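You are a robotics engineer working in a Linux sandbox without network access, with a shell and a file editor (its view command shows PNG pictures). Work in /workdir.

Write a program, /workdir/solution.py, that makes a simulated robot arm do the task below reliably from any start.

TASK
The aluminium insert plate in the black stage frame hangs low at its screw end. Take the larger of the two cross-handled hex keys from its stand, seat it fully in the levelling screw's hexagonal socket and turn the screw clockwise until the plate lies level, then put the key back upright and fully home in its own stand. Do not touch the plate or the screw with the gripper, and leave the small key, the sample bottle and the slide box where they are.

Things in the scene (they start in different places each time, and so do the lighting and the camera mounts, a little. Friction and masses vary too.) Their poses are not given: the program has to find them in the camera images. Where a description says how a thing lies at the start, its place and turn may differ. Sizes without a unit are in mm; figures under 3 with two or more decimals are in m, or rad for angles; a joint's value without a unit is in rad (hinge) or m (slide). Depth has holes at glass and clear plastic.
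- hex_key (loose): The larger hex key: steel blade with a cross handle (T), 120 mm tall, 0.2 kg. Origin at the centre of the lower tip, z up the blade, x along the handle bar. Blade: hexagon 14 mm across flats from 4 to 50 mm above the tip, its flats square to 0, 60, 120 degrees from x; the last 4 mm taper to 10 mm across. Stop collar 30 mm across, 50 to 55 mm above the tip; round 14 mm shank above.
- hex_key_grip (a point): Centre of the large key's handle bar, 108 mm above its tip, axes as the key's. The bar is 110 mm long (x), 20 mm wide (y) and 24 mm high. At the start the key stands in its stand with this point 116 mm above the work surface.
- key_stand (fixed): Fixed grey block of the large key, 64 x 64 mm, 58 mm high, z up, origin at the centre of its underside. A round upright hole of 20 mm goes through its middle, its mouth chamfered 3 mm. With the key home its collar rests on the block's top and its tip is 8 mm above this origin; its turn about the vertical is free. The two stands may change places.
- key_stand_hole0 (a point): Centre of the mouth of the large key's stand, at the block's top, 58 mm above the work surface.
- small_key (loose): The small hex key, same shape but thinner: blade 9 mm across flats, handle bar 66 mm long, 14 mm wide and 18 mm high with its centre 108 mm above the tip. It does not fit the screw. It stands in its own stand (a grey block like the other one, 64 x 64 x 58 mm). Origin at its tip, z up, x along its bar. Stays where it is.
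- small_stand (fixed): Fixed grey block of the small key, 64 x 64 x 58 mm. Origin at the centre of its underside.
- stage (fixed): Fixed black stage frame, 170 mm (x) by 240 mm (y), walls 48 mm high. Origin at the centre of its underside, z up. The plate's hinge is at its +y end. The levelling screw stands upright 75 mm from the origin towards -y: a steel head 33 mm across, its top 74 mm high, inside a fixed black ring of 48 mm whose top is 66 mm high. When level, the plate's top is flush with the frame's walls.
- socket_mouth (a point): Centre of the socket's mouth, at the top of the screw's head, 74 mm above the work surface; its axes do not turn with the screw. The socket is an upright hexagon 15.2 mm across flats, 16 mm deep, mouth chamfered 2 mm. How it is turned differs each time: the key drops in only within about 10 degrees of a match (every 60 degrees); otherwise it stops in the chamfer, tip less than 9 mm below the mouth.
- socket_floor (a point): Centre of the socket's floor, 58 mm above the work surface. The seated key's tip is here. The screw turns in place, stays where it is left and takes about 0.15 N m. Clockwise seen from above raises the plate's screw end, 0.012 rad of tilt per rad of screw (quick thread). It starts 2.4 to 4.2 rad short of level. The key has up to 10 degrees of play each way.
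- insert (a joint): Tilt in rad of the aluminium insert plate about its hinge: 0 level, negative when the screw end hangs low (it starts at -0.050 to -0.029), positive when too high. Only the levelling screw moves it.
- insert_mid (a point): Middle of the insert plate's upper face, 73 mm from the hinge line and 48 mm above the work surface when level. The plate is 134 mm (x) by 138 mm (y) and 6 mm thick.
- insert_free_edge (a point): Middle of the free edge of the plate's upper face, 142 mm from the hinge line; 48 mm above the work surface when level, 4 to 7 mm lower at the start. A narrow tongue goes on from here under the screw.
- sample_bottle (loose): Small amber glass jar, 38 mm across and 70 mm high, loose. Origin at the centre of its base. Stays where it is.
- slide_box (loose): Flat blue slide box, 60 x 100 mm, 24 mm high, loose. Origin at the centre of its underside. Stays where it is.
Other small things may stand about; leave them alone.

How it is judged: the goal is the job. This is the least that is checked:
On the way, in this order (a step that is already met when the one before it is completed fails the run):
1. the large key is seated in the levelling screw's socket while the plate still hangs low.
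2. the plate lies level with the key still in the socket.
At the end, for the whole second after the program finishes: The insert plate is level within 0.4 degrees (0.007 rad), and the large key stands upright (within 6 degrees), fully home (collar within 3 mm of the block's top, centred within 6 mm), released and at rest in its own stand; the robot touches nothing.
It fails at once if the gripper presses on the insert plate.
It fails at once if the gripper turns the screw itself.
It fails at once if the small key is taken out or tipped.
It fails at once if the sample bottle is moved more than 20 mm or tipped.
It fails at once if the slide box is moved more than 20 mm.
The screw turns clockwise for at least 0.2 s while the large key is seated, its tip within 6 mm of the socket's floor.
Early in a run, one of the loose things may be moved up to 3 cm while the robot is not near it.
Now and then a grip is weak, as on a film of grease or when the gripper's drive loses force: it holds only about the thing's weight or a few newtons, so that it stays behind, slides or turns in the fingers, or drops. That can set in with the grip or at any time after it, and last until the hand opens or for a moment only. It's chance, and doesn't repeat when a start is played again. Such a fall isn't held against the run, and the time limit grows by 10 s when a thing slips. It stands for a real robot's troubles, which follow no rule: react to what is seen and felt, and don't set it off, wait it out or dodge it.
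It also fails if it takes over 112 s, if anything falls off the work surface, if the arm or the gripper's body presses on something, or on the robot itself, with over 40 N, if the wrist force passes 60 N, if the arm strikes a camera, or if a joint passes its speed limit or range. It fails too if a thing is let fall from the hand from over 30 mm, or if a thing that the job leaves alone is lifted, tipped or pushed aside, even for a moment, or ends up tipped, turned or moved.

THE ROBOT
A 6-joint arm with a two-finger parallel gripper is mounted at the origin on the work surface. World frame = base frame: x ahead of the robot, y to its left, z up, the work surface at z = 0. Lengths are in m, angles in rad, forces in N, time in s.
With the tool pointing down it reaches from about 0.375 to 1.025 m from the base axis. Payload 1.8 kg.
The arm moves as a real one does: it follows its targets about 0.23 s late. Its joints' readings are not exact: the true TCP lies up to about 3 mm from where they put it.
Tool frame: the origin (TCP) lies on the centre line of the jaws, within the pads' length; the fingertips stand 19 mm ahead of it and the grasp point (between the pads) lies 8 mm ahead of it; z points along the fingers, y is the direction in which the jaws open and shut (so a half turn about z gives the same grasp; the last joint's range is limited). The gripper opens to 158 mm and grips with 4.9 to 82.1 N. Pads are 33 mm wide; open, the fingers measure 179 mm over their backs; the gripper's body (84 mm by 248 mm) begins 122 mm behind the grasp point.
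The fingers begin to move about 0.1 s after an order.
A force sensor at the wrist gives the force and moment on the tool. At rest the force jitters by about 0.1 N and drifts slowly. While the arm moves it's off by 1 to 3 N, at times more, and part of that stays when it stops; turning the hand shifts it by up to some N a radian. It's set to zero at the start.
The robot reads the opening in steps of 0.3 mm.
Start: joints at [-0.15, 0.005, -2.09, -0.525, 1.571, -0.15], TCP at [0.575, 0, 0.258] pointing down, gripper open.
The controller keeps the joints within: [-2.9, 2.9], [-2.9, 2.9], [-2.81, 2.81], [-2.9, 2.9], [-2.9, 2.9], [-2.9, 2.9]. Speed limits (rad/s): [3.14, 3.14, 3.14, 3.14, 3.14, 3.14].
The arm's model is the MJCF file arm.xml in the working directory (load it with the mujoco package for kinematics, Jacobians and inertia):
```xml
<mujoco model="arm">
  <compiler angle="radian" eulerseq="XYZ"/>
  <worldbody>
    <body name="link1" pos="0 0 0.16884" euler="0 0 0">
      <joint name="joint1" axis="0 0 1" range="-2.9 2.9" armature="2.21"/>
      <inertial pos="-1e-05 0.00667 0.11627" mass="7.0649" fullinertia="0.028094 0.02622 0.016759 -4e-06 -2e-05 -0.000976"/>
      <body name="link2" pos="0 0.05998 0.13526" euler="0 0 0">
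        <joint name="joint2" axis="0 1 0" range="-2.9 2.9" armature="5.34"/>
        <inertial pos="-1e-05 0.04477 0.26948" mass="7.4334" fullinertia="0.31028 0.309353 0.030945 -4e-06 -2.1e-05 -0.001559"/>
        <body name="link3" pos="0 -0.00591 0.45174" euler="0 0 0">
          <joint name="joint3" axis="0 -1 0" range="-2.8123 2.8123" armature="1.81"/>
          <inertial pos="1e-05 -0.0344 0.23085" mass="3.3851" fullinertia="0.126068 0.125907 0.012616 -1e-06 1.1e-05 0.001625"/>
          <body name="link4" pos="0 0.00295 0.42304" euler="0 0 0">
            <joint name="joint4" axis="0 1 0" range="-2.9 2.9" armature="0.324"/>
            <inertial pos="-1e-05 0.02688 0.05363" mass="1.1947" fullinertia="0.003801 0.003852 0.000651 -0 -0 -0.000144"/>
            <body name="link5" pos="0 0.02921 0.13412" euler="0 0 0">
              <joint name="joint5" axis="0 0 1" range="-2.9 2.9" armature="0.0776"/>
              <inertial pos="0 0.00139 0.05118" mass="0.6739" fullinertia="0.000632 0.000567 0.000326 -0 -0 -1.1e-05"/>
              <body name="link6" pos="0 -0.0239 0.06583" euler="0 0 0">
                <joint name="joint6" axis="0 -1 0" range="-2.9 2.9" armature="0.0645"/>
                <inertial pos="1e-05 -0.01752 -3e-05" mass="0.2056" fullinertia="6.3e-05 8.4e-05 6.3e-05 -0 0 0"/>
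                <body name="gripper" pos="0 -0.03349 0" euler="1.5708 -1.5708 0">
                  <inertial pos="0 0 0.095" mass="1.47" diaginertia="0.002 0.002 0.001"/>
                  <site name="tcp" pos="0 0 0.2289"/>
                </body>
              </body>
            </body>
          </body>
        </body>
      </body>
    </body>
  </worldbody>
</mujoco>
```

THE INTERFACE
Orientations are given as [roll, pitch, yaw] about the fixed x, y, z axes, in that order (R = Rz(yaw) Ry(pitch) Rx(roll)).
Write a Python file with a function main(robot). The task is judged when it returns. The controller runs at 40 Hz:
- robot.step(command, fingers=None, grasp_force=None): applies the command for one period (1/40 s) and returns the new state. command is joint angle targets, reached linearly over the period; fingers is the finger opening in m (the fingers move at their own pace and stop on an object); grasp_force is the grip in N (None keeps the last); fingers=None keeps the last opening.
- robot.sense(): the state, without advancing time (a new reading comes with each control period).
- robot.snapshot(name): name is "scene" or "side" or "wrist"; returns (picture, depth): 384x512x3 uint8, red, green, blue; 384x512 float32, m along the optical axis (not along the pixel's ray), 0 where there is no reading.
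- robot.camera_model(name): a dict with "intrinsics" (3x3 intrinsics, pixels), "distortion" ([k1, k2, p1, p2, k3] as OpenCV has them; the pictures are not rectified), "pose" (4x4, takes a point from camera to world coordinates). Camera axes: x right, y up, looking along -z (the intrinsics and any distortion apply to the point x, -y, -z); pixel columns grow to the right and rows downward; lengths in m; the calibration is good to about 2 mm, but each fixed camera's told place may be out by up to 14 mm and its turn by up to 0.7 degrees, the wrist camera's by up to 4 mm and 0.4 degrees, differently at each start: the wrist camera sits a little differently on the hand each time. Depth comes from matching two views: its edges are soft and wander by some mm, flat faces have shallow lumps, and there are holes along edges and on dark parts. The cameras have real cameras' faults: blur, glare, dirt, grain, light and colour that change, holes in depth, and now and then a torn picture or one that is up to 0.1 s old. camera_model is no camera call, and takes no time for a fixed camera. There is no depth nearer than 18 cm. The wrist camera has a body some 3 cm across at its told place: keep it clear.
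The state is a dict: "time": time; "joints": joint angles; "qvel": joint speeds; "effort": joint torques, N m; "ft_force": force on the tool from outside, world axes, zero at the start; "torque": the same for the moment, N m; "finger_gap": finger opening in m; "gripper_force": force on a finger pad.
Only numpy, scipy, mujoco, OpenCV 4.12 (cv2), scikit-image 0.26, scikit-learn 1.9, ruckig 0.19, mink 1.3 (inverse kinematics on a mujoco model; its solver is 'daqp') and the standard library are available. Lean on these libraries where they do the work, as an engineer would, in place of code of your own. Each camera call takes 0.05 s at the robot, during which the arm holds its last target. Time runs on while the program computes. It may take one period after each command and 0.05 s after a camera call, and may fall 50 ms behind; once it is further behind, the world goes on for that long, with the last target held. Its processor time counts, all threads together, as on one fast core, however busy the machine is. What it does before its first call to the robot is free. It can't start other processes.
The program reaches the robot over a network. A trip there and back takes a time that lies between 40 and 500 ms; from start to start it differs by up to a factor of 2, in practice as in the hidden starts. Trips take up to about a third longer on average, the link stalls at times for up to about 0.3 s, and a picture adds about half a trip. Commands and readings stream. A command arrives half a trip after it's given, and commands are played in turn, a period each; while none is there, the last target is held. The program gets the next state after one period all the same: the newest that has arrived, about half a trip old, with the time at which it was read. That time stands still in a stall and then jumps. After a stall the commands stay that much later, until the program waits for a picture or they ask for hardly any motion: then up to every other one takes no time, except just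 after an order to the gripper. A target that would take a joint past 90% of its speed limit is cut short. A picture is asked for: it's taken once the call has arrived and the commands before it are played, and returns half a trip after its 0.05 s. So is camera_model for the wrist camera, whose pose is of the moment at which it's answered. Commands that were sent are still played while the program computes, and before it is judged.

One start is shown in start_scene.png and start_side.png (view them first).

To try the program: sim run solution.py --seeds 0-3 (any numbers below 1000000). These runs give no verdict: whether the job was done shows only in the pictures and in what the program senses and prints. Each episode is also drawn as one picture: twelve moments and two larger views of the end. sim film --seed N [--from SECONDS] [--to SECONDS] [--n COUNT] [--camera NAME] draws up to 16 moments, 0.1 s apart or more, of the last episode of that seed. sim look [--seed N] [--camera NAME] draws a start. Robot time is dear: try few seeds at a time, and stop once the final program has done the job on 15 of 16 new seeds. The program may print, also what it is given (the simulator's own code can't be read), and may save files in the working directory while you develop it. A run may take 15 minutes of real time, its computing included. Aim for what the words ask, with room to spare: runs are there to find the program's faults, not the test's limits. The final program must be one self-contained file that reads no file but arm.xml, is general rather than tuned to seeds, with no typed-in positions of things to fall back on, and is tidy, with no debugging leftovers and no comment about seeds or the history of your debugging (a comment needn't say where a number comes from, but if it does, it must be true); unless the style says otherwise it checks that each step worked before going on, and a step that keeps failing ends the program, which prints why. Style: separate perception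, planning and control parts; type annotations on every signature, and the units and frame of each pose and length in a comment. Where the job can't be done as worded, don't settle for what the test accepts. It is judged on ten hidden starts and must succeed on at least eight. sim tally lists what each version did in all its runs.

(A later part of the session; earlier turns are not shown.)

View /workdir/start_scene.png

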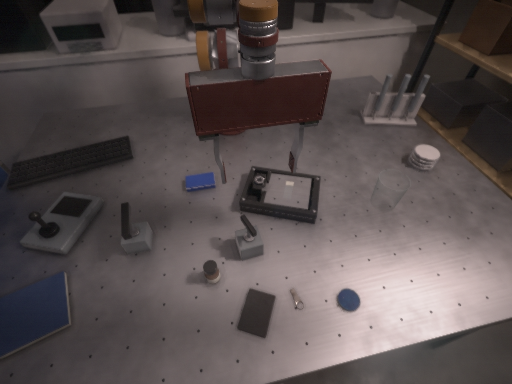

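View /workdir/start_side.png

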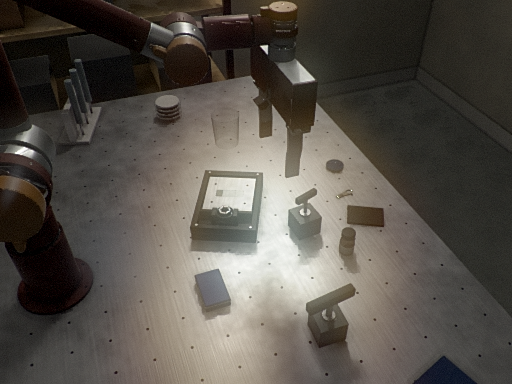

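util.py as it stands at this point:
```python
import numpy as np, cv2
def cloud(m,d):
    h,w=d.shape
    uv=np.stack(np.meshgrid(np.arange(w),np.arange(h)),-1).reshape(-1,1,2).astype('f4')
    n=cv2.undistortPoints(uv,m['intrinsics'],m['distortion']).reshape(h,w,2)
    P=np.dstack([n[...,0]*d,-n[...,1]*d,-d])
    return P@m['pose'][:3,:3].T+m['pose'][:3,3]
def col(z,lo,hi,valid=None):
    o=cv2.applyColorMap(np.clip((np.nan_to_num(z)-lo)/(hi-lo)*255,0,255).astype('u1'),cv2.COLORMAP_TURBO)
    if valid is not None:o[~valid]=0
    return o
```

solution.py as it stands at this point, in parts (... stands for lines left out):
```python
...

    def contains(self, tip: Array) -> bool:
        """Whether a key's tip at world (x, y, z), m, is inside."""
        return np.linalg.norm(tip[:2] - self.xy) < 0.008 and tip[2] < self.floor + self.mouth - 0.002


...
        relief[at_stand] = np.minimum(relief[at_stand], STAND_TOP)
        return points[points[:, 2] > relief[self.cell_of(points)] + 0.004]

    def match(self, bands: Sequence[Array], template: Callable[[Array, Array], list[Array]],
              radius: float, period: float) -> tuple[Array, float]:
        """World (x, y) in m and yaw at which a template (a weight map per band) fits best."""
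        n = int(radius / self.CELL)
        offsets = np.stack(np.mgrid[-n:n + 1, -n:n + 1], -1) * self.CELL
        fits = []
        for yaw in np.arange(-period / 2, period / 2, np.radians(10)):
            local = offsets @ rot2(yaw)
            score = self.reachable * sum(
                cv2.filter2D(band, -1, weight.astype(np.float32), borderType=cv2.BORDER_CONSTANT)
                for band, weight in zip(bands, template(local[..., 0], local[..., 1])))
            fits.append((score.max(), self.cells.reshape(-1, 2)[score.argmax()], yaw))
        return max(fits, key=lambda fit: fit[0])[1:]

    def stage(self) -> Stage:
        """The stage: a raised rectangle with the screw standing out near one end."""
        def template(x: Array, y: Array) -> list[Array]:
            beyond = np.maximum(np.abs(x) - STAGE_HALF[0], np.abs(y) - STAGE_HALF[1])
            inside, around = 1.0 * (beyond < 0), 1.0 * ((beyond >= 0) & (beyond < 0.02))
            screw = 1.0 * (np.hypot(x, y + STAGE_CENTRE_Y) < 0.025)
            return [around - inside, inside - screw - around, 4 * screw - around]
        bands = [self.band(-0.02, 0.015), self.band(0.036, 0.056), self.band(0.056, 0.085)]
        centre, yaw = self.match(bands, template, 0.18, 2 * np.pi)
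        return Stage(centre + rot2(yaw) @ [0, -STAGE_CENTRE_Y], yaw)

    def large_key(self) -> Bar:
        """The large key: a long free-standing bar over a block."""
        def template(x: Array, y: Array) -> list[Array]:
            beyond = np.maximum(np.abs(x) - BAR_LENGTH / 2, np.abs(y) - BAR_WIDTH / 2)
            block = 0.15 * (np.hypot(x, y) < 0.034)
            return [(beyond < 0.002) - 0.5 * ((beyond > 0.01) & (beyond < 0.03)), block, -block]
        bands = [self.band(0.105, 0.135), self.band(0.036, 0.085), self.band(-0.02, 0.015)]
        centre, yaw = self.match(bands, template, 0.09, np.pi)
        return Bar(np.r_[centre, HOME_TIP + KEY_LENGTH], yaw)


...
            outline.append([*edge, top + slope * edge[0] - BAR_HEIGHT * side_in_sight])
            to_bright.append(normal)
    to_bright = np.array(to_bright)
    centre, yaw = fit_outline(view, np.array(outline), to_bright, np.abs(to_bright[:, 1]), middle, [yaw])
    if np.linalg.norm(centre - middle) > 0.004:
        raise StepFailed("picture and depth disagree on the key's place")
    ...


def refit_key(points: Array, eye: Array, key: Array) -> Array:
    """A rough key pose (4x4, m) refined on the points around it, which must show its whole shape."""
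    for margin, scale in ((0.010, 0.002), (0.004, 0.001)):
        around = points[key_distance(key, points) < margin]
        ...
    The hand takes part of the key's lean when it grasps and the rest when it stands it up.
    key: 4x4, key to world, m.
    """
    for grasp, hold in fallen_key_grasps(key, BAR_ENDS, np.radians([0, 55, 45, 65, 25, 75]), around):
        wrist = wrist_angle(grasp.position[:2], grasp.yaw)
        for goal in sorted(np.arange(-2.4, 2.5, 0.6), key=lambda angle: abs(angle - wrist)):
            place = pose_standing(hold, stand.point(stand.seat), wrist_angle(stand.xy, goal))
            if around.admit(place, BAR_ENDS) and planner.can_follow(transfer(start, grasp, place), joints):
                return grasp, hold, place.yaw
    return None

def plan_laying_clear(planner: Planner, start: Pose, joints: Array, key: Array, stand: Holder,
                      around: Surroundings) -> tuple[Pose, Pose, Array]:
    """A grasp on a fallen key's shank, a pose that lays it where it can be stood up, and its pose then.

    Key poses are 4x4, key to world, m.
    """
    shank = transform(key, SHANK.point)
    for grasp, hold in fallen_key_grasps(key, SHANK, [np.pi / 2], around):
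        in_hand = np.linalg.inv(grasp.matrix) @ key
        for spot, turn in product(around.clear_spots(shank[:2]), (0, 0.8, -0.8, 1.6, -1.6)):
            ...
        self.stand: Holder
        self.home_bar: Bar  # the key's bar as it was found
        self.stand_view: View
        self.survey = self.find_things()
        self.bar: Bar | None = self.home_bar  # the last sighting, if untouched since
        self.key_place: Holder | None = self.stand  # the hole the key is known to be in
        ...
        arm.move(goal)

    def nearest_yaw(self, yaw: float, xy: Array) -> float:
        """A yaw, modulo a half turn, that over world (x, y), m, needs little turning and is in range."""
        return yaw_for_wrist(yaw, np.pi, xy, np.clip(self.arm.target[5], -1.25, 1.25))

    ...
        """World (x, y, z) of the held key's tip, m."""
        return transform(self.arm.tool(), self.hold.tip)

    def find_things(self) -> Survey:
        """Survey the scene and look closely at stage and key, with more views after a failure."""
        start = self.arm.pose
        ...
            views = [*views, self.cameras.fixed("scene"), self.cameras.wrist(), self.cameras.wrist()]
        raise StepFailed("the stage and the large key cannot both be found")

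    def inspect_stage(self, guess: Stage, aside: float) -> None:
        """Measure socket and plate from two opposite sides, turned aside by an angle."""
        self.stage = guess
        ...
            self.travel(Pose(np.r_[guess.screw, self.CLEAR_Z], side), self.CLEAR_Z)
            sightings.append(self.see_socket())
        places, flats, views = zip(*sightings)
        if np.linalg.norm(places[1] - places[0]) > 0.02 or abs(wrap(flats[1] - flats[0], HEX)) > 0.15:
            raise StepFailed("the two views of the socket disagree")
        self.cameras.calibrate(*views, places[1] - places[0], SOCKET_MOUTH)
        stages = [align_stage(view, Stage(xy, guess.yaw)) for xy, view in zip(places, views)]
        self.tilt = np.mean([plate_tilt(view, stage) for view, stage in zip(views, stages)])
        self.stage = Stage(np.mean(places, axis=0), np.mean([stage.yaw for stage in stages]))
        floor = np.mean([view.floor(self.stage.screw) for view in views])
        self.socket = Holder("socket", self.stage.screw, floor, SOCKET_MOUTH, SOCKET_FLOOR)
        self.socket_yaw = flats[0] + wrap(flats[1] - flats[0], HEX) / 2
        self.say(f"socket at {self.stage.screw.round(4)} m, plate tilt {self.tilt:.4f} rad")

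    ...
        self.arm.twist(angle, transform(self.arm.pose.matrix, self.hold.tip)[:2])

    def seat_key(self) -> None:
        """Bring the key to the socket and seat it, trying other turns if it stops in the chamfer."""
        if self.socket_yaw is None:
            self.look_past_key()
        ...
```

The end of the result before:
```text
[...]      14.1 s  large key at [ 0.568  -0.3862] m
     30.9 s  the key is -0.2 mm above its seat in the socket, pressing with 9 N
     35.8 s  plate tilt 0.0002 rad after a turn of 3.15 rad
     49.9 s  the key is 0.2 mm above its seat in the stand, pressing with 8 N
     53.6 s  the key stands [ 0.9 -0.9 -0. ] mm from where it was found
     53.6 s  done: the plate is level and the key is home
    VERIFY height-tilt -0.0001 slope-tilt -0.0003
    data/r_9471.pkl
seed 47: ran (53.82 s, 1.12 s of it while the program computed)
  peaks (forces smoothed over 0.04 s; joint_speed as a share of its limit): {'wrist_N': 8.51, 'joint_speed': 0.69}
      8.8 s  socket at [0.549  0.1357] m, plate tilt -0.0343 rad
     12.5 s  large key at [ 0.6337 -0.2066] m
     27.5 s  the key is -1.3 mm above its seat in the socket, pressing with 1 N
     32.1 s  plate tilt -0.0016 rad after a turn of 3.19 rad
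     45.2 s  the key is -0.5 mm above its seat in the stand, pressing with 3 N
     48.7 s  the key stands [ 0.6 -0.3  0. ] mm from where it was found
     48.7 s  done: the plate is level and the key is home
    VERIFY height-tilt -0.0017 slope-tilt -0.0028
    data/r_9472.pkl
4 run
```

```bash
cd /workdir; cat > t12.py <<'E'
from solution import *
from util import col
import pickle
P=Planner();o=pickle.load(open('data/r_4632.pkl','rb'));sh=o['shots'];print([(s['n'],round(s['s']['time'],1)) for s in sh])
mk=lambda s:View(s['im'],s['d'],s['m'] or o['model'],s['m']['pose'] if s['m'] else P.tool(s['s']['joints'])@o['mount'])
print(Survey([mk(s) for s in sh[:2]]).large_key())
a=[];b=[]
for t in (0,12,24.5,40.5):
    s=min(sh,key=lambda s:abs(s['s']['time']-t));v=mk(s);print(P.tool(s['s']['joints'])[:3,3]);im=np.zeros_like(s['im']);im[v.depth>0]=col(v.points[:,2:3],0,.15)[:,0];a.append(s['im'][...,::-1]);b.append(im)
cv2.imwrite('m.png',np.vstack([np.hstack(a[:2]),np.hstack(b[:2]),np.hstack(a[2:]),np.hstack(b[2:])]))
E
python t12.py
```

View /workdir/m.png

```text
[('scene', 0.6), ('side', 1.0), ('wrist', 4.3), ('wrist', 4.7), ('wrist', 8.3), ('wrist', 8.8), ('scene', 11.9), ('wrist', 12.3), ('wrist', 12.8), ('wrist', 16.3), ('wrist', 16.8), ('wrist', 20.4), ('wrist', 20.9), ('wrist', 24.1), ('wrist', 24.5), ('wrist', 25.0), ('scene', 27.8), ('wrist', 28.2), ('wrist', 28.7), ('wrist', 32.5), ('wrist', 32.9), ('wrist', 36.4), ('wrist', 36.9), ('wrist', 40.2), ('wrist', 40.6), ('wrist', 41.1), ('scene', 44.1), ('wrist', 44.6), ('wrist', 45.0)]
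Bar(centre=array([ 0.425, -0.32 ,  0.128]), yaw=np.float64(-0.17453292519943275), slope=0.0)
[0.56843144 0.00106341 0.25080251]
[0.56852014 0.00093597 0.37088237]
[ 0.42499592 -0.12003766  0.17000237]
[ 0.42498013 -0.12005757  0.16999549]
```

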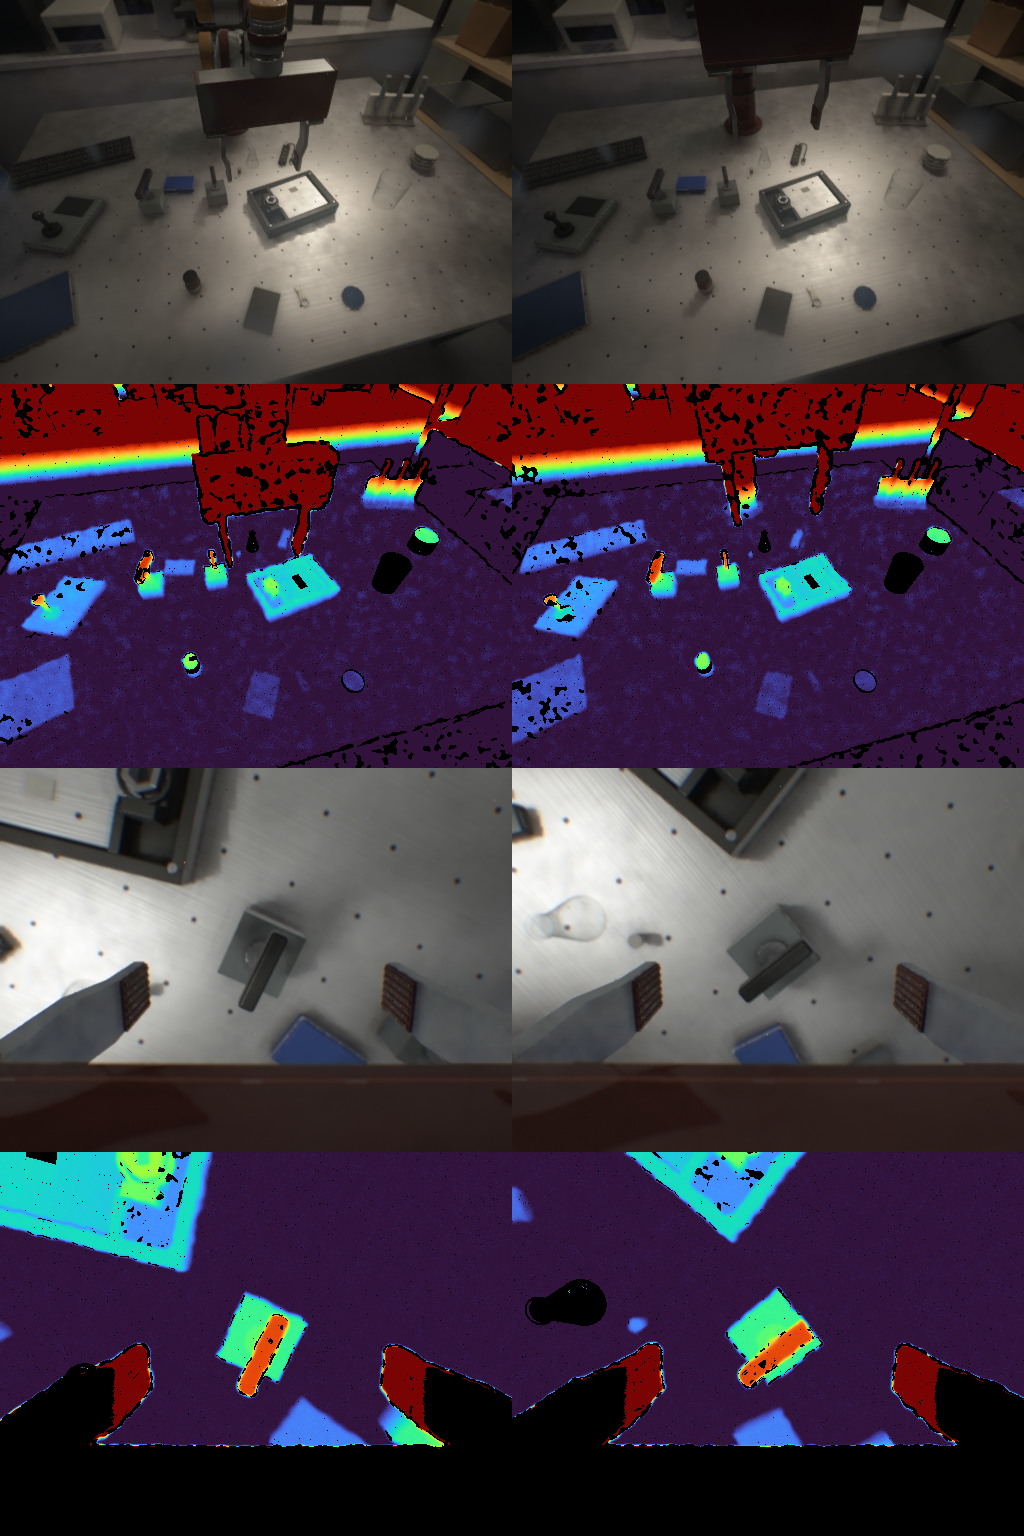

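```bash
cd /workdir; cat > edit6.py <<'E'
s=open('solution.py').read()
def rep(a,b,new):
    global s
    i=s.index(a);j=s.index(b,i) if b else len(s);s=s[:i]+new+s[j:]
def sub(a,b):
    global s
    assert a in s,a
    s=s.replace(a,b)
rep('    def match(','    def stage(','''    def match(self, bands: Sequence[Array], template: Callable[[Array, Array], list[Array]],
              radius: float, period: float) -> list[tuple[Array, float]]:
        """World (x, y) in m and yaw of the best two separate fits of a template.

        template: gives a weight map per band over (x, y) in its own frame, within a radius, m.
        """
        n = int(radius / self.CELL)
        offsets = np.stack(np.mgrid[-n:n + 1, -n:n + 1], -1) * self.CELL
        yaws = np.arange(-period / 2, period / 2, np.radians(10))
        scores = []
        for yaw in yaws:
            local = offsets @ rot2(yaw)
            scores.append(sum(
                cv2.filter2D(band, -1, weight.astype(np.float32), borderType=cv2.BORDER_CONSTANT)
                for band, weight in zip(bands, template(local[..., 0], local[..., 1]))))
        best_yaw, best = yaws[np.argmax(scores, axis=0)], np.max(scores, axis=0) * self.reachable
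        fits = []
        for _ in range(2):
            cell = np.unravel_index(best.argmax(), self.SHAPE)
            fits.append((self.cells[cell], best_yaw[cell]))
            best[np.linalg.norm(self.cells - self.cells[cell], axis=-1) < 0.07] = 0
        return fits

''')
sub("0.18, 2 * np.pi)","0.18, 2 * np.pi)[0]")
sub('''    def large_key(self) -> Bar:
        """The large key: a long free-standing bar over a block."""''','''    def keys(self) -> list[Bar]:
        """The two likeliest places of the large key: a long free-standing bar over a block."""''')
sub('''        centre, yaw = self.match(bands, template, 0.09, np.pi)
        return Bar(np.r_[centre, HOME_TIP + KEY_LENGTH], yaw)''','''        return [Bar(np.r_[centre, HOME_TIP + KEY_LENGTH], yaw)
                for centre, yaw in self.match(bands, template, 0.09, np.pi)]''')
rep('    def find_things','    def inspect_stage','''    def find_stage(self) -> Survey:
        """Survey the scene and look closely at the stage, with new views after a failure."""
        start, views = self.arm.pose, []
        for attempt in range(3):
            try:
                if attempt:
                    self.travel(start.shifted([0, 0, 0.12]), self.CLEAR_Z)
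                    self.arm.settle(0.01)
                views += [self.cameras.fixed("scene"), self.cameras.fixed("side")]
                survey = Survey(views)
                self.inspect_stage(survey.stage(), 0.5 * attempt)
                return survey
            except StepFailed as failure:
                self.say(f"setback: {failure}")
        raise StepFailed("the stage cannot be found")

    def find_key(self) -> None:
        """Look closely at the survey's keys until one proves to be the large key."""
        for aside, guess in product((0.0, 0.6, -0.6), self.survey.keys()):
            try:
                self.inspect_stand(guess, aside)
                return
            except StepFailed as failure:
                self.say(f"setback: {failure}")
        raise StepFailed("the large key cannot be found")

''')
sub("self.survey = self.find_things()","self.survey = self.find_stage()\n        self.find_key()")
sub("        return np.linalg.norm(tip[:2] - self.xy) < 0.008 and tip[2] < self.floor + self.mouth - 0.002","        centred = np.linalg.norm(tip[:2] - self.xy) < 0.008\n        return centred and tip[2] < self.floor + self.mouth - 0.002")
sub("    centre, yaw = fit_outline(view, np.array(outline), to_bright, np.abs(to_bright[:, 1]), middle, [yaw])","    is_side = np.abs(to_bright[:, 1])\n    centre, yaw = fit_outline(view, np.array(outline), to_bright, is_side, middle, [yaw])")
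sub("refined on the points around it, which must show its whole shape.","refined on the points around it, most of which must fit.")
sub('''    for grasp, hold in fallen_key_grasps(key, BAR_ENDS, np.radians([0, 55, 45, 65, 25, 75]), around):''','''    pitches = np.radians([0, 55, 45, 65, 25, 75])
    for grasp, hold in fallen_key_grasps(key, BAR_ENDS, pitches, around):''')
sub('''            if around.admit(place, BAR_ENDS) and planner.can_follow(transfer(start, grasp, place), joints):''','''            if (around.admit(place, BAR_ENDS)
                    and planner.can_follow(transfer(start, grasp, place), joints)):''')
sub('''a pose that lays it where it can be stood up, and its pose then.

    Key poses are 4x4, key to world, m.''','''and a pose that lays it where it can be stood up.

    Also returns the key's pose once laid. Key poses are 4x4, key to world, m.''')
sub("for grasp, hold in fallen_key_grasps(key, SHANK","for grasp, _ in fallen_key_grasps(key, SHANK")
sub("A yaw, modulo a half turn, that over world (x, y), m, needs little turning and is in range.","A yaw, modulo a half turn, that is in range over world (x, y), m, with little turning.")
sub('''        if np.linalg.norm(places[1] - places[0]) > 0.02 or abs(wrap(flats[1] - flats[0], HEX)) > 0.15:''','''        apart, mismatch = places[1] - places[0], wrap(flats[1] - flats[0], HEX)
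        if np.linalg.norm(apart) > 0.025 or abs(mismatch) > 0.15:''')
sub("*views, places[1] - places[0],","*views, apart,");sub("flats[0] + wrap(flats[1] - flats[0], HEX) / 2","flats[0] + mismatch / 2")
sub("Bring the key to the socket and seat it, trying other turns if it stops in the chamfer.","Carry the key to the socket and seat it, trying other turns if it stops short.")
open('solution.py','w').write(s)
E
python edit6.py; awk 'length>100{print FILENAME":"FNR": "length}' solution.py; cat > t13.py <<'E'
import pickle,glob,types,sys,numpy as np
src=open('solution.py').read().replace("            fits.append((self.cells","            print(int(best.max()),end=' ')\n            fits.append((self.cells")
m=types.ModuleType('s');sys.modules['s']=m;exec(src,m.__dict__)
for f in glob.glob('data/p*')+glob.glob('data/r_*'):
    o=pickle.load(open(f,'rb'))
    V=[m.View(s['im'],s['d'],s['m'],s['m']['pose']) for s in o['shots'][:2]] if 'shots' in o else [m.View(o[n][1],o[n][2],o[n][0],o[n][0]['pose']) for n in ('scene','side')]
    S=m.Survey(V);S.stage();print([k.centre[:2].round(2).tolist() for k in S.keys()])
E
python t13.py; sed -n '1,/^class Job/p' solution.py
```

```text
1596 840 92 56 [[0.49, -0.18], [0.56, -0.07]]
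1549 881 96 43 [[0.54, -0.29], [0.56, -0.03]]
1679 997 91 57 [[0.56, -0.2], [0.54, -0.06]]
1559 956 90 56 [[0.55, -0.12], [0.62, -0.21]]
1647 959 89 53 [[0.4, -0.18], [0.44, -0.36]]
1702 923 92 53 [[0.52, -0.32], [0.5, -0.15]]
1713 959 101 48 [[0.45, -0.34], [0.43, -0.14]]
1525 934 81 51 [[0.46, -0.18], [0.59, -0.24]]
1563 925 84 51 [[0.46, -0.21], [0.44, -0.36]]
1628 990 87 50 [[0.46, -0.22], [0.58, -0.36]]
1701 949 97 53 [[0.47, -0.26], [0.54, -0.08]]
1526 845 98 62 [[0.46, -0.31], [0.57, -0.2]]
1668 964 91 45 [[0.48, -0.36], [0.46, -0.17]]
1733 1010 105 50 [[0.48, -0.36], [0.59, -0.17]]
1547 944 86 52 [[0.51, -0.01], [0.39, -0.27]]
1709 988 96 51 [[0.58, -0.38], [0.48, -0.12]]
1537 959 74 48 [[0.42, -0.32], [0.43, -0.12]]
1638 949 91 55 [[0.64, -0.21], [0.66, -0.03]]
"""Level the stage's insert plate with the large hex key, then put the key back.

Lengths are in m, angles in rad, forces in N, times in s. Unless a comment says otherwise,
positions are in the world frame as the joint readings give it, and a "height" is measured from
the work surface as seen in the same picture.
"""
from __future__ import annotations

from dataclasses import dataclass, replace
from itertools import product
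from typing import Any, Callable, Iterator, Sequence

import cv2
import mink
import mujoco
import numpy as np
import ruckig
from scipy.interpolate import CubicSpline
from scipy.optimize import least_squares, minimize
from scipy.spatial.transform import Rotation

Array = np.ndarray

# The large key (key frame: origin at the tip, z up the blade, x along the bar), m.
KEY_LENGTH = 0.120
BAR_LENGTH, BAR_WIDTH, BAR_HEIGHT = 0.110, 0.020, 0.024
BAR_CENTRE, KEY_TOP = np.array([0, 0, 0.108]), np.array([0, 0, KEY_LENGTH])
KEY_RODS = ((0.0, 0.050, 0.0075), (0.050, 0.055, 0.015), (0.055, 0.100, 0.007))  # z0, z1, radius
# Heights over the work surface, m.
STAND_TOP, HOME_TIP = 0.058, 0.008
SOCKET_MOUTH, SOCKET_FLOOR = 0.074, 0.058
WALL_TOP = 0.048
# The stage (screw frame: origin on the screw's axis, y towards the hinge), m.
STAGE_HALF = np.array([0.085, 0.120])
STAGE_CENTRE_Y, HINGE_Y = 0.075, 0.172
HEAD_APOTHEM, MOUTH_APOTHEM = 0.015, 0.0092  # the outlines of the head's bright top face
TILT_PER_TURN = 0.012  # rad of plate per rad of screw
KEY_PLAY = np.radians(10)
HEX = np.pi / 3
# The robot.
PERIOD = 1 / 40
REACH = (0.35, 1.025)  # m from the base axis
ARM_OFFSET = 0.0862  # m from the base axis to the plane of the wrist
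WRIST_LIMIT = 2.84  # rad, usable range of the last joint
GRASP_AHEAD = 0.008  # m from the TCP to the grasp point, along tool z
FULL_OPENING = 0.158  # m
RESCUE_Z = 0.28  # m, world z of the TCP at which a key held at any angle clears everything


class StepFailed(Exception):
    """A step did not have its intended result."""


def rot2(angle: float) -> Array:
    """The 2x2 rotation by an angle."""
    c, s = np.cos(angle), np.sin(angle)
    return np.array([[c, -s], [s, c]])


def wrap(angle: float, period: float) -> float:
    """The equivalent angle within half a period of zero."""
    return (angle + period / 2) % period - period / 2


def transform(matrix: Array, points: Array) -> Array:
    """Points (..., 3) taken through a 4x4 matrix."""
    return points @ matrix[:3, :3].T + matrix[:3, 3]


# --------------------------------------------------------------------------------------------
# Perception
# --------------------------------------------------------------------------------------------

@dataclass(frozen=True)
class Stage:
    screw: Array  # (x, y) of the screw's axis, world, m
    yaw: float  # of the stage frame, world

    def local(self, points: Array) -> Array:
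        """(x, y) of world points in the screw frame, m."""
        return (points[:, :2] - self.screw) @ rot2(self.yaw)


@dataclass(frozen=True)
class Bar:
    centre: Array  # (x, y, height) of the middle of the bar's top face, world, m
    yaw: float  # of its long axis, world, modulo a half turn
    slope: float = 0.0  # rise per length along that axis


@dataclass(frozen=True)
class Hold:
    """How the key sits between the jaws."""
    top: Array  # middle of the bar's top face, tool frame, m
    pitch: float  # of the blade from tool z, about tool y

    @property
    def tip(self) -> Array:
        """The key's tip, tool frame, m."""
        return self.top + KEY_LENGTH * np.array([np.sin(self.pitch), 0, np.cos(self.pitch)])


@dataclass(frozen=True)
class Holder:
    """An upright hole that takes the key: its stand or the screw's socket."""
    name: str
    xy: Array  # of its axis, world, m
    floor: float  # world z of the work surface there, m
    mouth: float  # height, m
    seat: float  # height of the tip of the key when fully in, m

    def point(self, height: float) -> Array:
        """World (x, y, z) of the point of its axis at a height, m."""
        return np.r_[self.xy, self.floor + height]

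    def contains(self, tip: Array) -> bool:
        """Whether a key's tip at world (x, y, z), m, is inside."""
        centred = np.linalg.norm(tip[:2] - self.xy) < 0.008
        return centred and tip[2] < self.floor + self.mouth - 0.002


def fit_plane(points: Array, start: Array, bands: Sequence[float]) -> Array:
    """(a, b, c) of z = a x + b y + c, refitted to the points within ever narrower bands (m)."""
    design = np.c_[points[:, :2], np.ones(len(points))]
    plane = start
    for band in bands:
        near = np.abs(points[:, 2] - design @ plane) < band
        if near.sum() < 50:
            raise StepFailed("too few depth readings on a flat face")
        plane = np.linalg.lstsq(design[near], points[near, 2], rcond=None)[0]
    return plane


class View:
    """One picture with its depth, levelled on the work surface."""

    def __init__(self, picture: Array, depth: Array, model: dict[str, Array], pose: Array) -> None:
        """pose: 4x4, camera to world, m."""
        self.picture, self.depth, self.model, self.pose = picture, depth, model, pose
        rows, cols = np.nonzero(depth > 0)
        if len(rows) < 1000:
            raise StepFailed("the picture has no depth")
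        pixels = np.c_[cols, rows].astype(np.float32)[:, None]
        rays = cv2.undistortPoints(pixels, model["intrinsics"], model["distortion"])[:, 0]
        seen = np.c_[rays[:, 0], -rays[:, 1], -np.ones(len(rays))] * depth[rows, cols, None]
        self.world = transform(pose, seen)  # (n, 3), world, m
        sample = self.world[::11]
        low = sample[(np.abs(sample[:, 2]) < 0.03) & (np.hypot(*sample[:, :2].T) < REACH[1])]
        if len(low) < 200:
            raise StepFailed("the work surface is not in the picture")
        self.table = fit_plane(low, np.array([0, 0, np.median(low[:, 2])]),
                               (0.015, 0.008, 0.004, 0.003))
        self.levelling = np.eye(4)  # takes world (x, y, z) to (x, y, height)
        self.levelling[2, [0, 1, 3]] = -self.table
        self.points = transform(self.levelling, self.world)  # (n, 3) of (x, y, height), m
        self.eye = transform(self.levelling, pose[:3, 3])  # the camera's (x, y, height), m

    def floor(self, xy: Array) -> float:
        """World z of the work surface at world (x, y), m."""
        return float(self.table @ [*xy, 1])

    def unlevelled(self, pose: Array) -> Array:
        """A pose (4x4, m) given in (x, y, height), moved to the world frame."""
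        moved = pose.copy()
        moved[2, 3] += self.floor(pose[:2, 3])
        return moved

    def near(self, xy: Array, radius: float, low: float, high: float) -> Array:
        """The points (x, y, height) in an upright cylinder round world (x, y), m."""
        layer = self.points[(self.points[:, 2] > low) & (self.points[:, 2] < high)]
        return layer[np.linalg.norm(layer[:, :2] - xy, axis=1) < radius]

    def solid_points(self) -> Array:
        """The points (x, y, height), m, below the hand and away from the depth's soft edges."""
        window = np.ones((3, 3), np.uint8)
        nearest = cv2.erode(np.where(self.depth > 0, self.depth, np.float32(np.inf)), window)
        smooth = (cv2.dilate(self.depth, window) - nearest < 0.008)[self.depth > 0]
        return self.points[smooth & (self.points[:, 2] < 0.145)]

    def brightness_sampler(self) -> Callable[[Array], Array]:
        """A function that gives the log brightness at points (x, y, height), m."""
        grey = self.picture.astype(np.float32) @ np.float32([0.25, 0.5, 0.25])
        image = np.log(cv2.GaussianBlur(grey, (0, 0), 0.7) + 10)
        to_camera = np.linalg.inv(self.levelling @ self.pose)

        def sample(points: Array) -> Array:
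            optical = transform(to_camera, points) * [1, -1, -1]
            pixels = cv2.projectPoints(optical, np.zeros(3), np.zeros(3),
                                       self.model["intrinsics"], self.model["distortion"])[0]
            return cv2.remap(image, pixels.astype(np.float32), None, cv2.INTER_CUBIC)[:, 0]
        return sample


class Survey:
    """Coarse search of the whole reach: templates slid over height bands seen from above."""

    CELL = 0.005  # m
    CORNER = np.array([0.0, -1.05])  # world (x, y) of cell (0, 0), m
    SHAPE = (210, 420)

    def __init__(self, views: Sequence[View]) -> None:
        self.views = views
        self.cells = np.stack(np.indices(self.SHAPE), -1) * self.CELL + self.CORNER
        radius = np.linalg.norm(self.cells, axis=-1)
        self.reachable = (radius > REACH[0]) & (radius < REACH[1])

    def cell_of(self, points: Array) -> tuple[Array, Array]:
        """Rows and columns of the cells under world points (m); the border takes those outside."""
        index = np.round((points[:, :2] - self.CORNER) / self.CELL).astype(int)
        return tuple(np.clip(index, 0, np.array(self.SHAPE) - 1).T)

    def band(self, low: float, high: float) -> Array:
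        """Per cell, the share of the views that see something between two heights (m)."""
        share = np.zeros(self.SHAPE, np.float32)
        for view in self.views:
            inside = view.points[(view.points[:, 2] > low) & (view.points[:, 2] < high)]
            share[self.cell_of(inside)] += 1 / len(self.views)
        return share

    def new_points(self, points: Array, stand: Holder) -> Array:
        """The points (x, y, height), m, that rise over what the survey saw besides the key."""
        relief = np.zeros(self.SHAPE, np.float32)
        for view in self.views:
            seen = view.points[view.points[:, 2] < 0.14]
            np.maximum.at(relief, self.cell_of(seen), seen[:, 2])
        relief = cv2.dilate(cv2.medianBlur(relief, 3), np.ones((5, 5), np.uint8))
        at_stand = np.linalg.norm(self.cells - stand.xy, axis=-1) < 0.07
        relief[at_stand] = np.minimum(relief[at_stand], STAND_TOP)
        return points[points[:, 2] > relief[self.cell_of(points)] + 0.004]

    def match(self, bands: Sequence[Array], template: Callable[[Array, Array], list[Array]],
              radius: float, period: float) -> list[tuple[Array, float]]:
        """World (x, y) in m and yaw of the best two separate fits of a template.

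        template: gives a weight map per band over (x, y) in its own frame, within a radius, m.
        """
        n = int(radius / self.CELL)
        offsets = np.stack(np.mgrid[-n:n + 1, -n:n + 1], -1) * self.CELL
        yaws = np.arange(-period / 2, period / 2, np.radians(10))
        scores = []
        for yaw in yaws:
            local = offsets @ rot2(yaw)
            scores.append(sum(
                cv2.filter2D(band, -1, weight.astype(np.float32), borderType=cv2.BORDER_CONSTANT)
                for band, weight in zip(bands, template(local[..., 0], local[..., 1]))))
        best_yaw, best = yaws[np.argmax(scores, axis=0)], np.max(scores, axis=0) * self.reachable
        fits = []
        for _ in range(2):
            cell = np.unravel_index(best.argmax(), self.SHAPE)
            fits.append((self.cells[cell], best_yaw[cell]))
            best[np.linalg.norm(self.cells - self.cells[cell], axis=-1) < 0.07] = 0
        return fits

    def stage(self) -> Stage:
        """The stage: a raised rectangle with the screw standing out near one end."""
        def template(x: Array, y: Array) -> list[Array]:
            beyond = np.maximum(np.abs(x) - STAGE_HALF[0], np.abs(y) - STAGE_HALF[1])
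            inside, around = 1.0 * (beyond < 0), 1.0 * ((beyond >= 0) & (beyond < 0.02))
            screw = 1.0 * (np.hypot(x, y + STAGE_CENTRE_Y) < 0.025)
            return [around - inside, inside - screw - around, 4 * screw - around]
        bands = [self.band(-0.02, 0.015), self.band(0.036, 0.056), self.band(0.056, 0.085)]
        centre, yaw = self.match(bands, template, 0.18, 2 * np.pi)[0]
        return Stage(centre + rot2(yaw) @ [0, -STAGE_CENTRE_Y], yaw)

    def keys(self) -> list[Bar]:
        """The two likeliest places of the large key: a long free-standing bar over a block."""
        def template(x: Array, y: Array) -> list[Array]:
            beyond = np.maximum(np.abs(x) - BAR_LENGTH / 2, np.abs(y) - BAR_WIDTH / 2)
            block = 0.15 * (np.hypot(x, y) < 0.034)
            return [(beyond < 0.002) - 0.5 * ((beyond > 0.01) & (beyond < 0.03)), block, -block]
        bands = [self.band(0.105, 0.135), self.band(0.036, 0.085), self.band(-0.02, 0.015)]
        return [Bar(np.r_[centre, HOME_TIP + KEY_LENGTH], yaw)
                for centre, yaw in self.match(bands, template, 0.09, np.pi)]


def fit_outline(view: View, outline: Array, to_bright: Array, groups: Array, xy: Array,
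                yaws: Sequence[float]) -> tuple[Array, float]:
    """World (x, y) in m and yaw at which an outline best lies on the picture's edges.

    outline: (n, 3) of (x, y) in the thing's frame and height, m.
    to_bright: (n, 2), unit normals in that frame, towards the brighter side.
    groups: (n,) of 0 or 1; each group may move along its normals, for blur and rounded edges.
    """
    sample = view.brightness_sampler()
    turn_per_mm = 0.001 / np.abs(outline[:, :2]).max()
    unit = np.array([0.001, 0.001, turn_per_mm, 0.001, 0.001])

    def cost(scaled: Array, reach: float) -> float:
        x, y, yaw, *growth = scaled * unit
        grown = outline[:, :2] + to_bright * np.take(growth, groups)[:, None]
        on_edge = np.c_[grown @ rot2(yaw).T + [x, y], outline[:, 2]]
        across = np.c_[reach * to_bright @ rot2(yaw).T, np.zeros(len(outline))]
        bright, dark = np.split(sample(np.r_[on_edge + across, on_edge - across]), 2)
        return 0.005 * float(scaled[3:] @ scaled[3:]) - float(np.tanh(bright - dark).mean())

    best = min((np.r_[xy, yaw, 0, 0] / unit for yaw in yaws), key=lambda start: cost(start, 0.0015))
    for reach in (0.003, 0.0015, 0.0008):
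        simplex = best + np.r_[np.zeros((1, 5)), np.eye(5)] * reach * 600
        best = minimize(cost, best, args=(reach,), method="Nelder-Mead",
                        options={"initial_simplex": simplex, "xatol": 0.05, "fatol": 1}).x
    if cost(best, 0.0015) > -0.1:
< truncated lines 320-678 >
..., joints: Array) -> bool:
        """Whether straight moves through the poses keep the wrist high, unfolded and in range."""
        try:
            for start, goal in zip(poses, poses[1:]):
                for joints in self.knots(start, goal, joints):
                    self.tool(joints)
                    wrist = self.arm.data.xpos[4:]  # the last links' origins, world, m
                    if (wrist[:, 2].min() < 0.2 or np.hypot(*wrist[:, :2].T).min() < 0.19
                            or not 0.3 < joints[4] < 2.8 or not -1.7 < joints[3] < 1.2
                            or joints[2] > -0.4):
                        return False
        except StepFailed:
            return False
        return True


class Surroundings:
    """What stands about the key, to plan the grasp of a fallen one."""

    def __init__(self, points: Array, floor: float) -> None:
        """points: (x, y, height) of everything but the key, m. floor: world z of the surface, m."""
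        self.floor = floor
        self.bare = points[points[:, 2] < 0.005, :2]  # world (x, y) of bare work surface, m
        raised = points[points[:, 2] >= 0.005]
        _, first, count = np.unique(np.round(raised / 0.004) @ [1e6, 1e3, 1],
                                    return_index=True, return_counts=True)
        self.obstacles = raised[first[count > 1]] + [0, 0, floor]  # world, m

    def admit(self, pose: Pose, grip: Grip) -> bool:
        """Whether the open hand is clear at a pose and on its way straight down to it."""
        inner, outer = grip.width / 2, grip.opening / 2
        boxes = np.array([  # opposite corners as (x, |y|, z), tool frame, m
            ((-0.018, inner, -0.030), (0.018, outer + 0.013, 0.021)),  # fingertips
            ((-0.022, inner, -0.115), (0.022, outer + 0.028, -0.030)),  # fingers
            ((-0.054, 0.0, -0.240), (0.054, 0.136, -0.102)),  # body
            ((0.040, 0.0, -0.240), (0.100, 0.035, -0.175))])  # wrist camera
        tool = pose.matrix
        corners = np.array(list(product(boxes[0, :, 0], (-outer, outer), boxes[0, :, 2])))
        if transform(tool, corners)[:, 2].min() < self.floor + 0.001:
            return False
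        local = (self.obstacles - pose.position) @ tool[:3, :3]
        local = local[np.linalg.norm(local, axis=1) < 0.3]
        hit = np.zeros(len(local), bool)
        for rise in np.arange(0, 0.12, 0.015):
            folded = local - rise * tool[2, :3]
            folded[:, 1] = np.abs(folded[:, 1])
            for low, high in boxes:
                hit |= ((folded > low) & (folded < high)).all(axis=1)
        return hit.sum() < 3

    def clear_spots(self, near: Array) -> list[Array]:
        """A few world (x, y), m, on bare surface with room for the key, close to a world (x, y)."""
        cell, half = 0.01, 35
        index = np.round((self.bare - near) / cell).astype(int) + half
        bare = np.zeros((2 * half + 1,) * 2, np.uint8)
        bare[tuple(index[((index > 0) & (index < 2 * half)).all(axis=1)].T)] = 1
        room = cell * cv2.distanceTransform(cv2.medianBlur(bare, 3), cv2.DIST_L2, 5)
        spots = (np.argwhere(room > 0.075) - half) * cell + near
        merit = np.minimum(room[room > 0.075], 0.11) - 0.1 * np.linalg.norm(spots - near, axis=1)
        chosen: list[Array] = []
        for spot in spots[np.argsort(-merit)]:
            if np.linalg.norm(spot) > 0.42 and all(np.linalg.norm(spot - c) > 0.08 for c in chosen):
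                chosen.append(spot)
        return chosen[:3]


def fallen_key_grasps(key: Array, grip: Grip, pitches: Sequence[float],
                      around: Surroundings) -> Iterator[tuple[Pose, Hold]]:
    """Clear grasps whose jaws close along the bar's axis, the hand at a pitch from the blade.

    key: 4x4, key to world, m.
    """
    point, blade = transform(key, grip.point), -key[:3, 2]
    for pitch, side in product(pitches, (1, -1)):
        jaws = side * key[:3, 0]
        yaw = yaw_for_wrist(np.arctan2(jaws[0], -jaws[1]), 2 * np.pi, point[:2], 0.0)
        roll = -np.arcsin(np.clip(jaws[2], -1, 1))
        forward, _, down = blade @ Pose(point, yaw, 0.0, roll).matrix[:3, :3]
        lean = np.arctan2(forward, down)
        pitch = np.copysign(pitch, lean)
        if max(abs(lean - pitch), abs(roll)) > np.radians(50):
            continue
        for rise in np.arange(0.0, 0.007 if grip is SHANK else 0.015, 0.002):
            grasp = pose_placing(np.array([0, 0, GRASP_AHEAD]), point + [0, 0, rise],
                                 yaw, lean - pitch, roll)
            if around.admit(grasp, grip):
                top = transform(np.linalg.inv(grasp.matrix) @ key, KEY_TOP)
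                yield grasp, Hold(top, pitch)
                break


def transfer(start: Pose, grasp: Pose, place: Pose) -> list[Pose]:
    """The corners of a pick and place by way of RESCUE_Z, ending with the hand pointing down."""
    risen = place.shifted([0, 0, 0.06])
    return [start, grasp.at_z(RESCUE_Z), grasp, grasp.at_z(RESCUE_Z), place.at_z(RESCUE_Z), place,
            risen, Pose(risen.position, risen.yaw)]


def plan_standing_up(planner: Planner, start: Pose, joints: Array, key: Array, stand: Holder,
                     around: Surroundings) -> tuple[Pose, Hold, float] | None:
    """A grasp on the ends of a fallen key's bar, its hold, and the yaw to put it in the stand with.

    The hand takes part of the key's lean when it grasps and the rest when it stands it up.
    key: 4x4, key to world, m.
    """
    pitches = np.radians([0, 55, 45, 65, 25, 75])
    for grasp, hold in fallen_key_grasps(key, BAR_ENDS, pitches, around):
        wrist = wrist_angle(grasp.position[:2], grasp.yaw)
        for goal in sorted(np.arange(-2.4, 2.5, 0.6), key=lambda angle: abs(angle - wrist)):
            place = pose_standing(hold, stand.point(stand.seat), wrist_angle(stand.xy, goal))
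            if (around.admit(place, BAR_ENDS)
                    and planner.can_follow(transfer(start, grasp, place), joints)):
                return grasp, hold, place.yaw
    return None


def plan_laying_clear(planner: Planner, start: Pose, joints: Array, key: Array, stand: Holder,
                      around: Surroundings) -> tuple[Pose, Pose, Array]:
    """A grasp on a fallen key's shank, and a pose that lays it where it can be stood up.

    Also returns the key's pose once laid. Key poses are 4x4, key to world, m.
    """
    shank = transform(key, SHANK.point)
    for grasp, _ in fallen_key_grasps(key, SHANK, [np.pi / 2], around):
        in_hand = np.linalg.inv(grasp.matrix) @ key
        for spot, turn in product(around.clear_spots(shank[:2]), (0, 0.8, -0.8, 1.6, -1.6)):
            place = pose_placing(transform(in_hand, SHANK.point),
                                 np.r_[spot, around.floor + KEY_RODS[1][2]], grasp.yaw + turn, 0.0)
            laid = place.matrix @ in_hand
            if (planner.can_follow(transfer(start, grasp, place), joints)
                    and plan_standing_up(planner, start, joints, laid, stand, around)):
                return grasp, place, laid
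    raise StepFailed("the fallen key cannot be grasped where it lies")


# --------------------------------------------------------------------------------------------
# Control
# --------------------------------------------------------------------------------------------

class Arm:
    """Free moves, guarded moves and the gripper."""

    GRIP_FORCE = 45.0  # N
    CONTACT_FORCE = 7.0  # N, upwards, that ends a guarded descent
    SIDE_FORCE = 25.0  # N, sideways, that ends a guarded descent
    BINDING_FORCE, BINDING_TORQUE = 35.0, 1.5  # N and N m that end a twist
    TWIST_SPEED = 1.3  # rad/s, peak

    def __init__(self, robot: Any, planner: Planner) -> None:
        self.robot, self.planner = robot, planner
        self.state = robot.sense()
        self.target = np.array(self.state["joints"])
        tool = self.tool()
        self.pose = Pose(tool[:3, 3], np.arctan2(tool[1, 0], tool[0, 0]))  # as last commanded
        self.opening = FULL_OPENING  # m, as last commanded
        self.force_zero = np.zeros(3)
        self.last_pressed = self.target  # the joints when the pads last pressed on something

    def tool(self) -> Array:
        """The measured pose: 4x4, tool to world, m."""
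        return self.planner.tool(self.state["joints"])

    def force(self) -> Array:
        """The force on the tool since the last tare, world axes, N."""
        return self.state["ft_force"] - self.force_zero

    def step(self) -> None:
        """Send the current targets for one period."""
        self.state = self.robot.step(self.target, self.opening, self.GRIP_FORCE)
        if self.state["gripper_force"] > 1 and self.state["finger_gap"] > 0.01:
            self.last_pressed = self.state["joints"]

    def command(self, pose: Pose) -> None:
        """Go to a pose very near the current one, in one period."""
        self.target, self.pose = self.planner.joints(pose, self.target), pose
        self.step()

    def move(self, goal: Pose, speed: float = 0.4, spin: float = Planner.JOINT_SPEED) -> None:
        """Send a straight move; peak speeds in m/s and rad/s."""
        for self.target in self.planner.line(self.pose, goal, self.target, speed, spin):
            self.step()
        self.pose = goal

    def settle(self, tolerance: float = 0.0006, timeout: float = 2.5) -> None:
        """Wait until every joint has been within a tolerance (rad) of its target for a moment."""
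        calm = 0
        for _ in range(int(timeout / PERIOD)):
            self.step()
            calm = calm + 1 if np.abs(self.state["joints"] - self.target).max() < tolerance else 0
            if calm == 4:
                return

    def tare(self) -> None:
        """Take the present force as zero."""
        readings = []
        for _ in range(4):
            self.step()
            readings.append(self.state["ft_force"])
        self.force_zero = np.mean(readings, axis=0)

    def set_fingers(self, opening: float) -> float:
        """Order an opening (m), wait until the fingers stand, and return their gap (m)."""
        self.opening = opening
        start, gaps = self.state["finger_gap"], []
        for _ in range(int(3.0 / PERIOD)):
            self.step()
            gaps.append((self.state["time"], self.state["finger_gap"]))
            time, gap = gaps[-1]
            earlier = [g for t, g in gaps if t <= time - 0.2]
            begun = abs(gap - start) > 0.002 or abs(gap - opening) < 0.002
            if begun and earlier and abs(earlier[-1] - gap) < 0.0005:
                break
        return self.state["finger_gap"]

    def descend(self, z: float, lead: float = 0.0035) -> bool:
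        """Lower the TCP to a world z (m). True if it was stopped on the way.

        The target stays within `lead` (m) of the measured position, which bounds the force that
        can build up before the delayed readings tell of a contact.
        """
        stuck, lowest = 0, np.inf
        while stuck * PERIOD < 2.0:
            force, measured = self.force(), self.tool()[2, 3]
            if force[2] > self.CONTACT_FORCE or np.linalg.norm(force[:2]) > self.SIDE_FORCE:
                self.command(self.pose.at_z(measured + 0.001))
                return True
            if measured < z + 0.0005:
                return False
            stuck, lowest = (0, measured) if measured < lowest - 0.0003 else (stuck + 1, lowest)
            commanded = self.pose.position[2]
            self.command(self.pose.at_z(
                min(commanded, max(z, measured - lead, commanded - 0.03 * PERIOD))))
        return True

    def twist(self, angle: float, pivot: Array) -> None:
        """Turn the tool clockwise, seen from above, about the upright line at world (x, y), m."""
        start = self.pose
        for turn in angle * progress(self.TWIST_SPEED / abs(angle)):
            if (np.linalg.norm(self.force()) > self.BINDING_FORCE
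                    or abs(self.state["torque"][2]) > self.BINDING_TORQUE):
                raise StepFailed("the key binds while turning")
            xy = pivot + rot2(-turn) @ (start.position[:2] - pivot)
            self.command(Pose(np.r_[xy, start.position[2]], start.yaw - turn, start.tilt))


class Cameras:
    """Takes views, and keeps the wrist camera's calibration."""

    def __init__(self, robot: Any, arm: Arm) -> None:
        self.robot, self.arm = robot, arm
        self.wrist_model = robot.camera_model("wrist")
        arm.state = robot.sense()
        self.mount = np.linalg.inv(arm.tool()) @ self.wrist_model["pose"]  # camera to tool, m

    def fixed(self, name: str) -> View:
        """A view from a fixed camera."""
        model = self.robot.camera_model(name)
        return View(*self.robot.snapshot(name), model, model["pose"])

    def wrist(self) -> View:
        """A view from the wrist camera; the arm must be at rest."""
        picture, depth = self.robot.snapshot("wrist")
        self.arm.state = self.robot.sense()
        return View(picture, depth, self.wrist_model, self.arm.tool() @ self.mount)

    def confirmed(self, measure: Callable[[View], Sequence[float]],
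                  tolerance: Sequence[float], known: Sequence[Array] = ()) -> tuple[Array, View]:
        """The mean of a wrist-camera measurement and an earlier one that agrees, and its view."""
        readings, why, failures = list(known), "the pictures keep disagreeing", 0
        for _ in range(5):
            try:
                view = self.wrist()
                reading = np.array(measure(view))
            except StepFailed as failure:
                why, failures = str(failure), failures + 1
                if failures == 3:
                    break
                continue
            for other in readings:
                if (np.abs(reading - other) < tolerance).all():
                    return (reading + other) / 2, view
            readings.append(reading)
        raise StepFailed(why)

    def calibrate(self, first: View, second: View, apart: Array, height: float) -> None:
        """Correct the mount from two views half a turn of the tool apart, the arm at the second.

        apart: world (x, y), m, from where the first view puts a point at a height (m) to where the
        second does. The mount's error turns with the tool, so it is half of any disagreement.
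        """
        slope = (second.table[:2] - first.table[:2]) / 2
        turn = Rotation.from_rotvec([-slope[1], slope[0], 0]).as_matrix()
        pose = second.pose.copy()
        pose[:3, :3] = turn @ pose[:3, :3]
        sight = np.array([0, 0, height - pose[2, 3]])
        pose[:2, 3] -= apart / 2 + (turn @ sight - sight)[:2]
        self.mount = self.mount @ np.linalg.inv(second.pose) @ pose


# --------------------------------------------------------------------------------------------
# The job
# --------------------------------------------------------------------------------------------

class Job:
```

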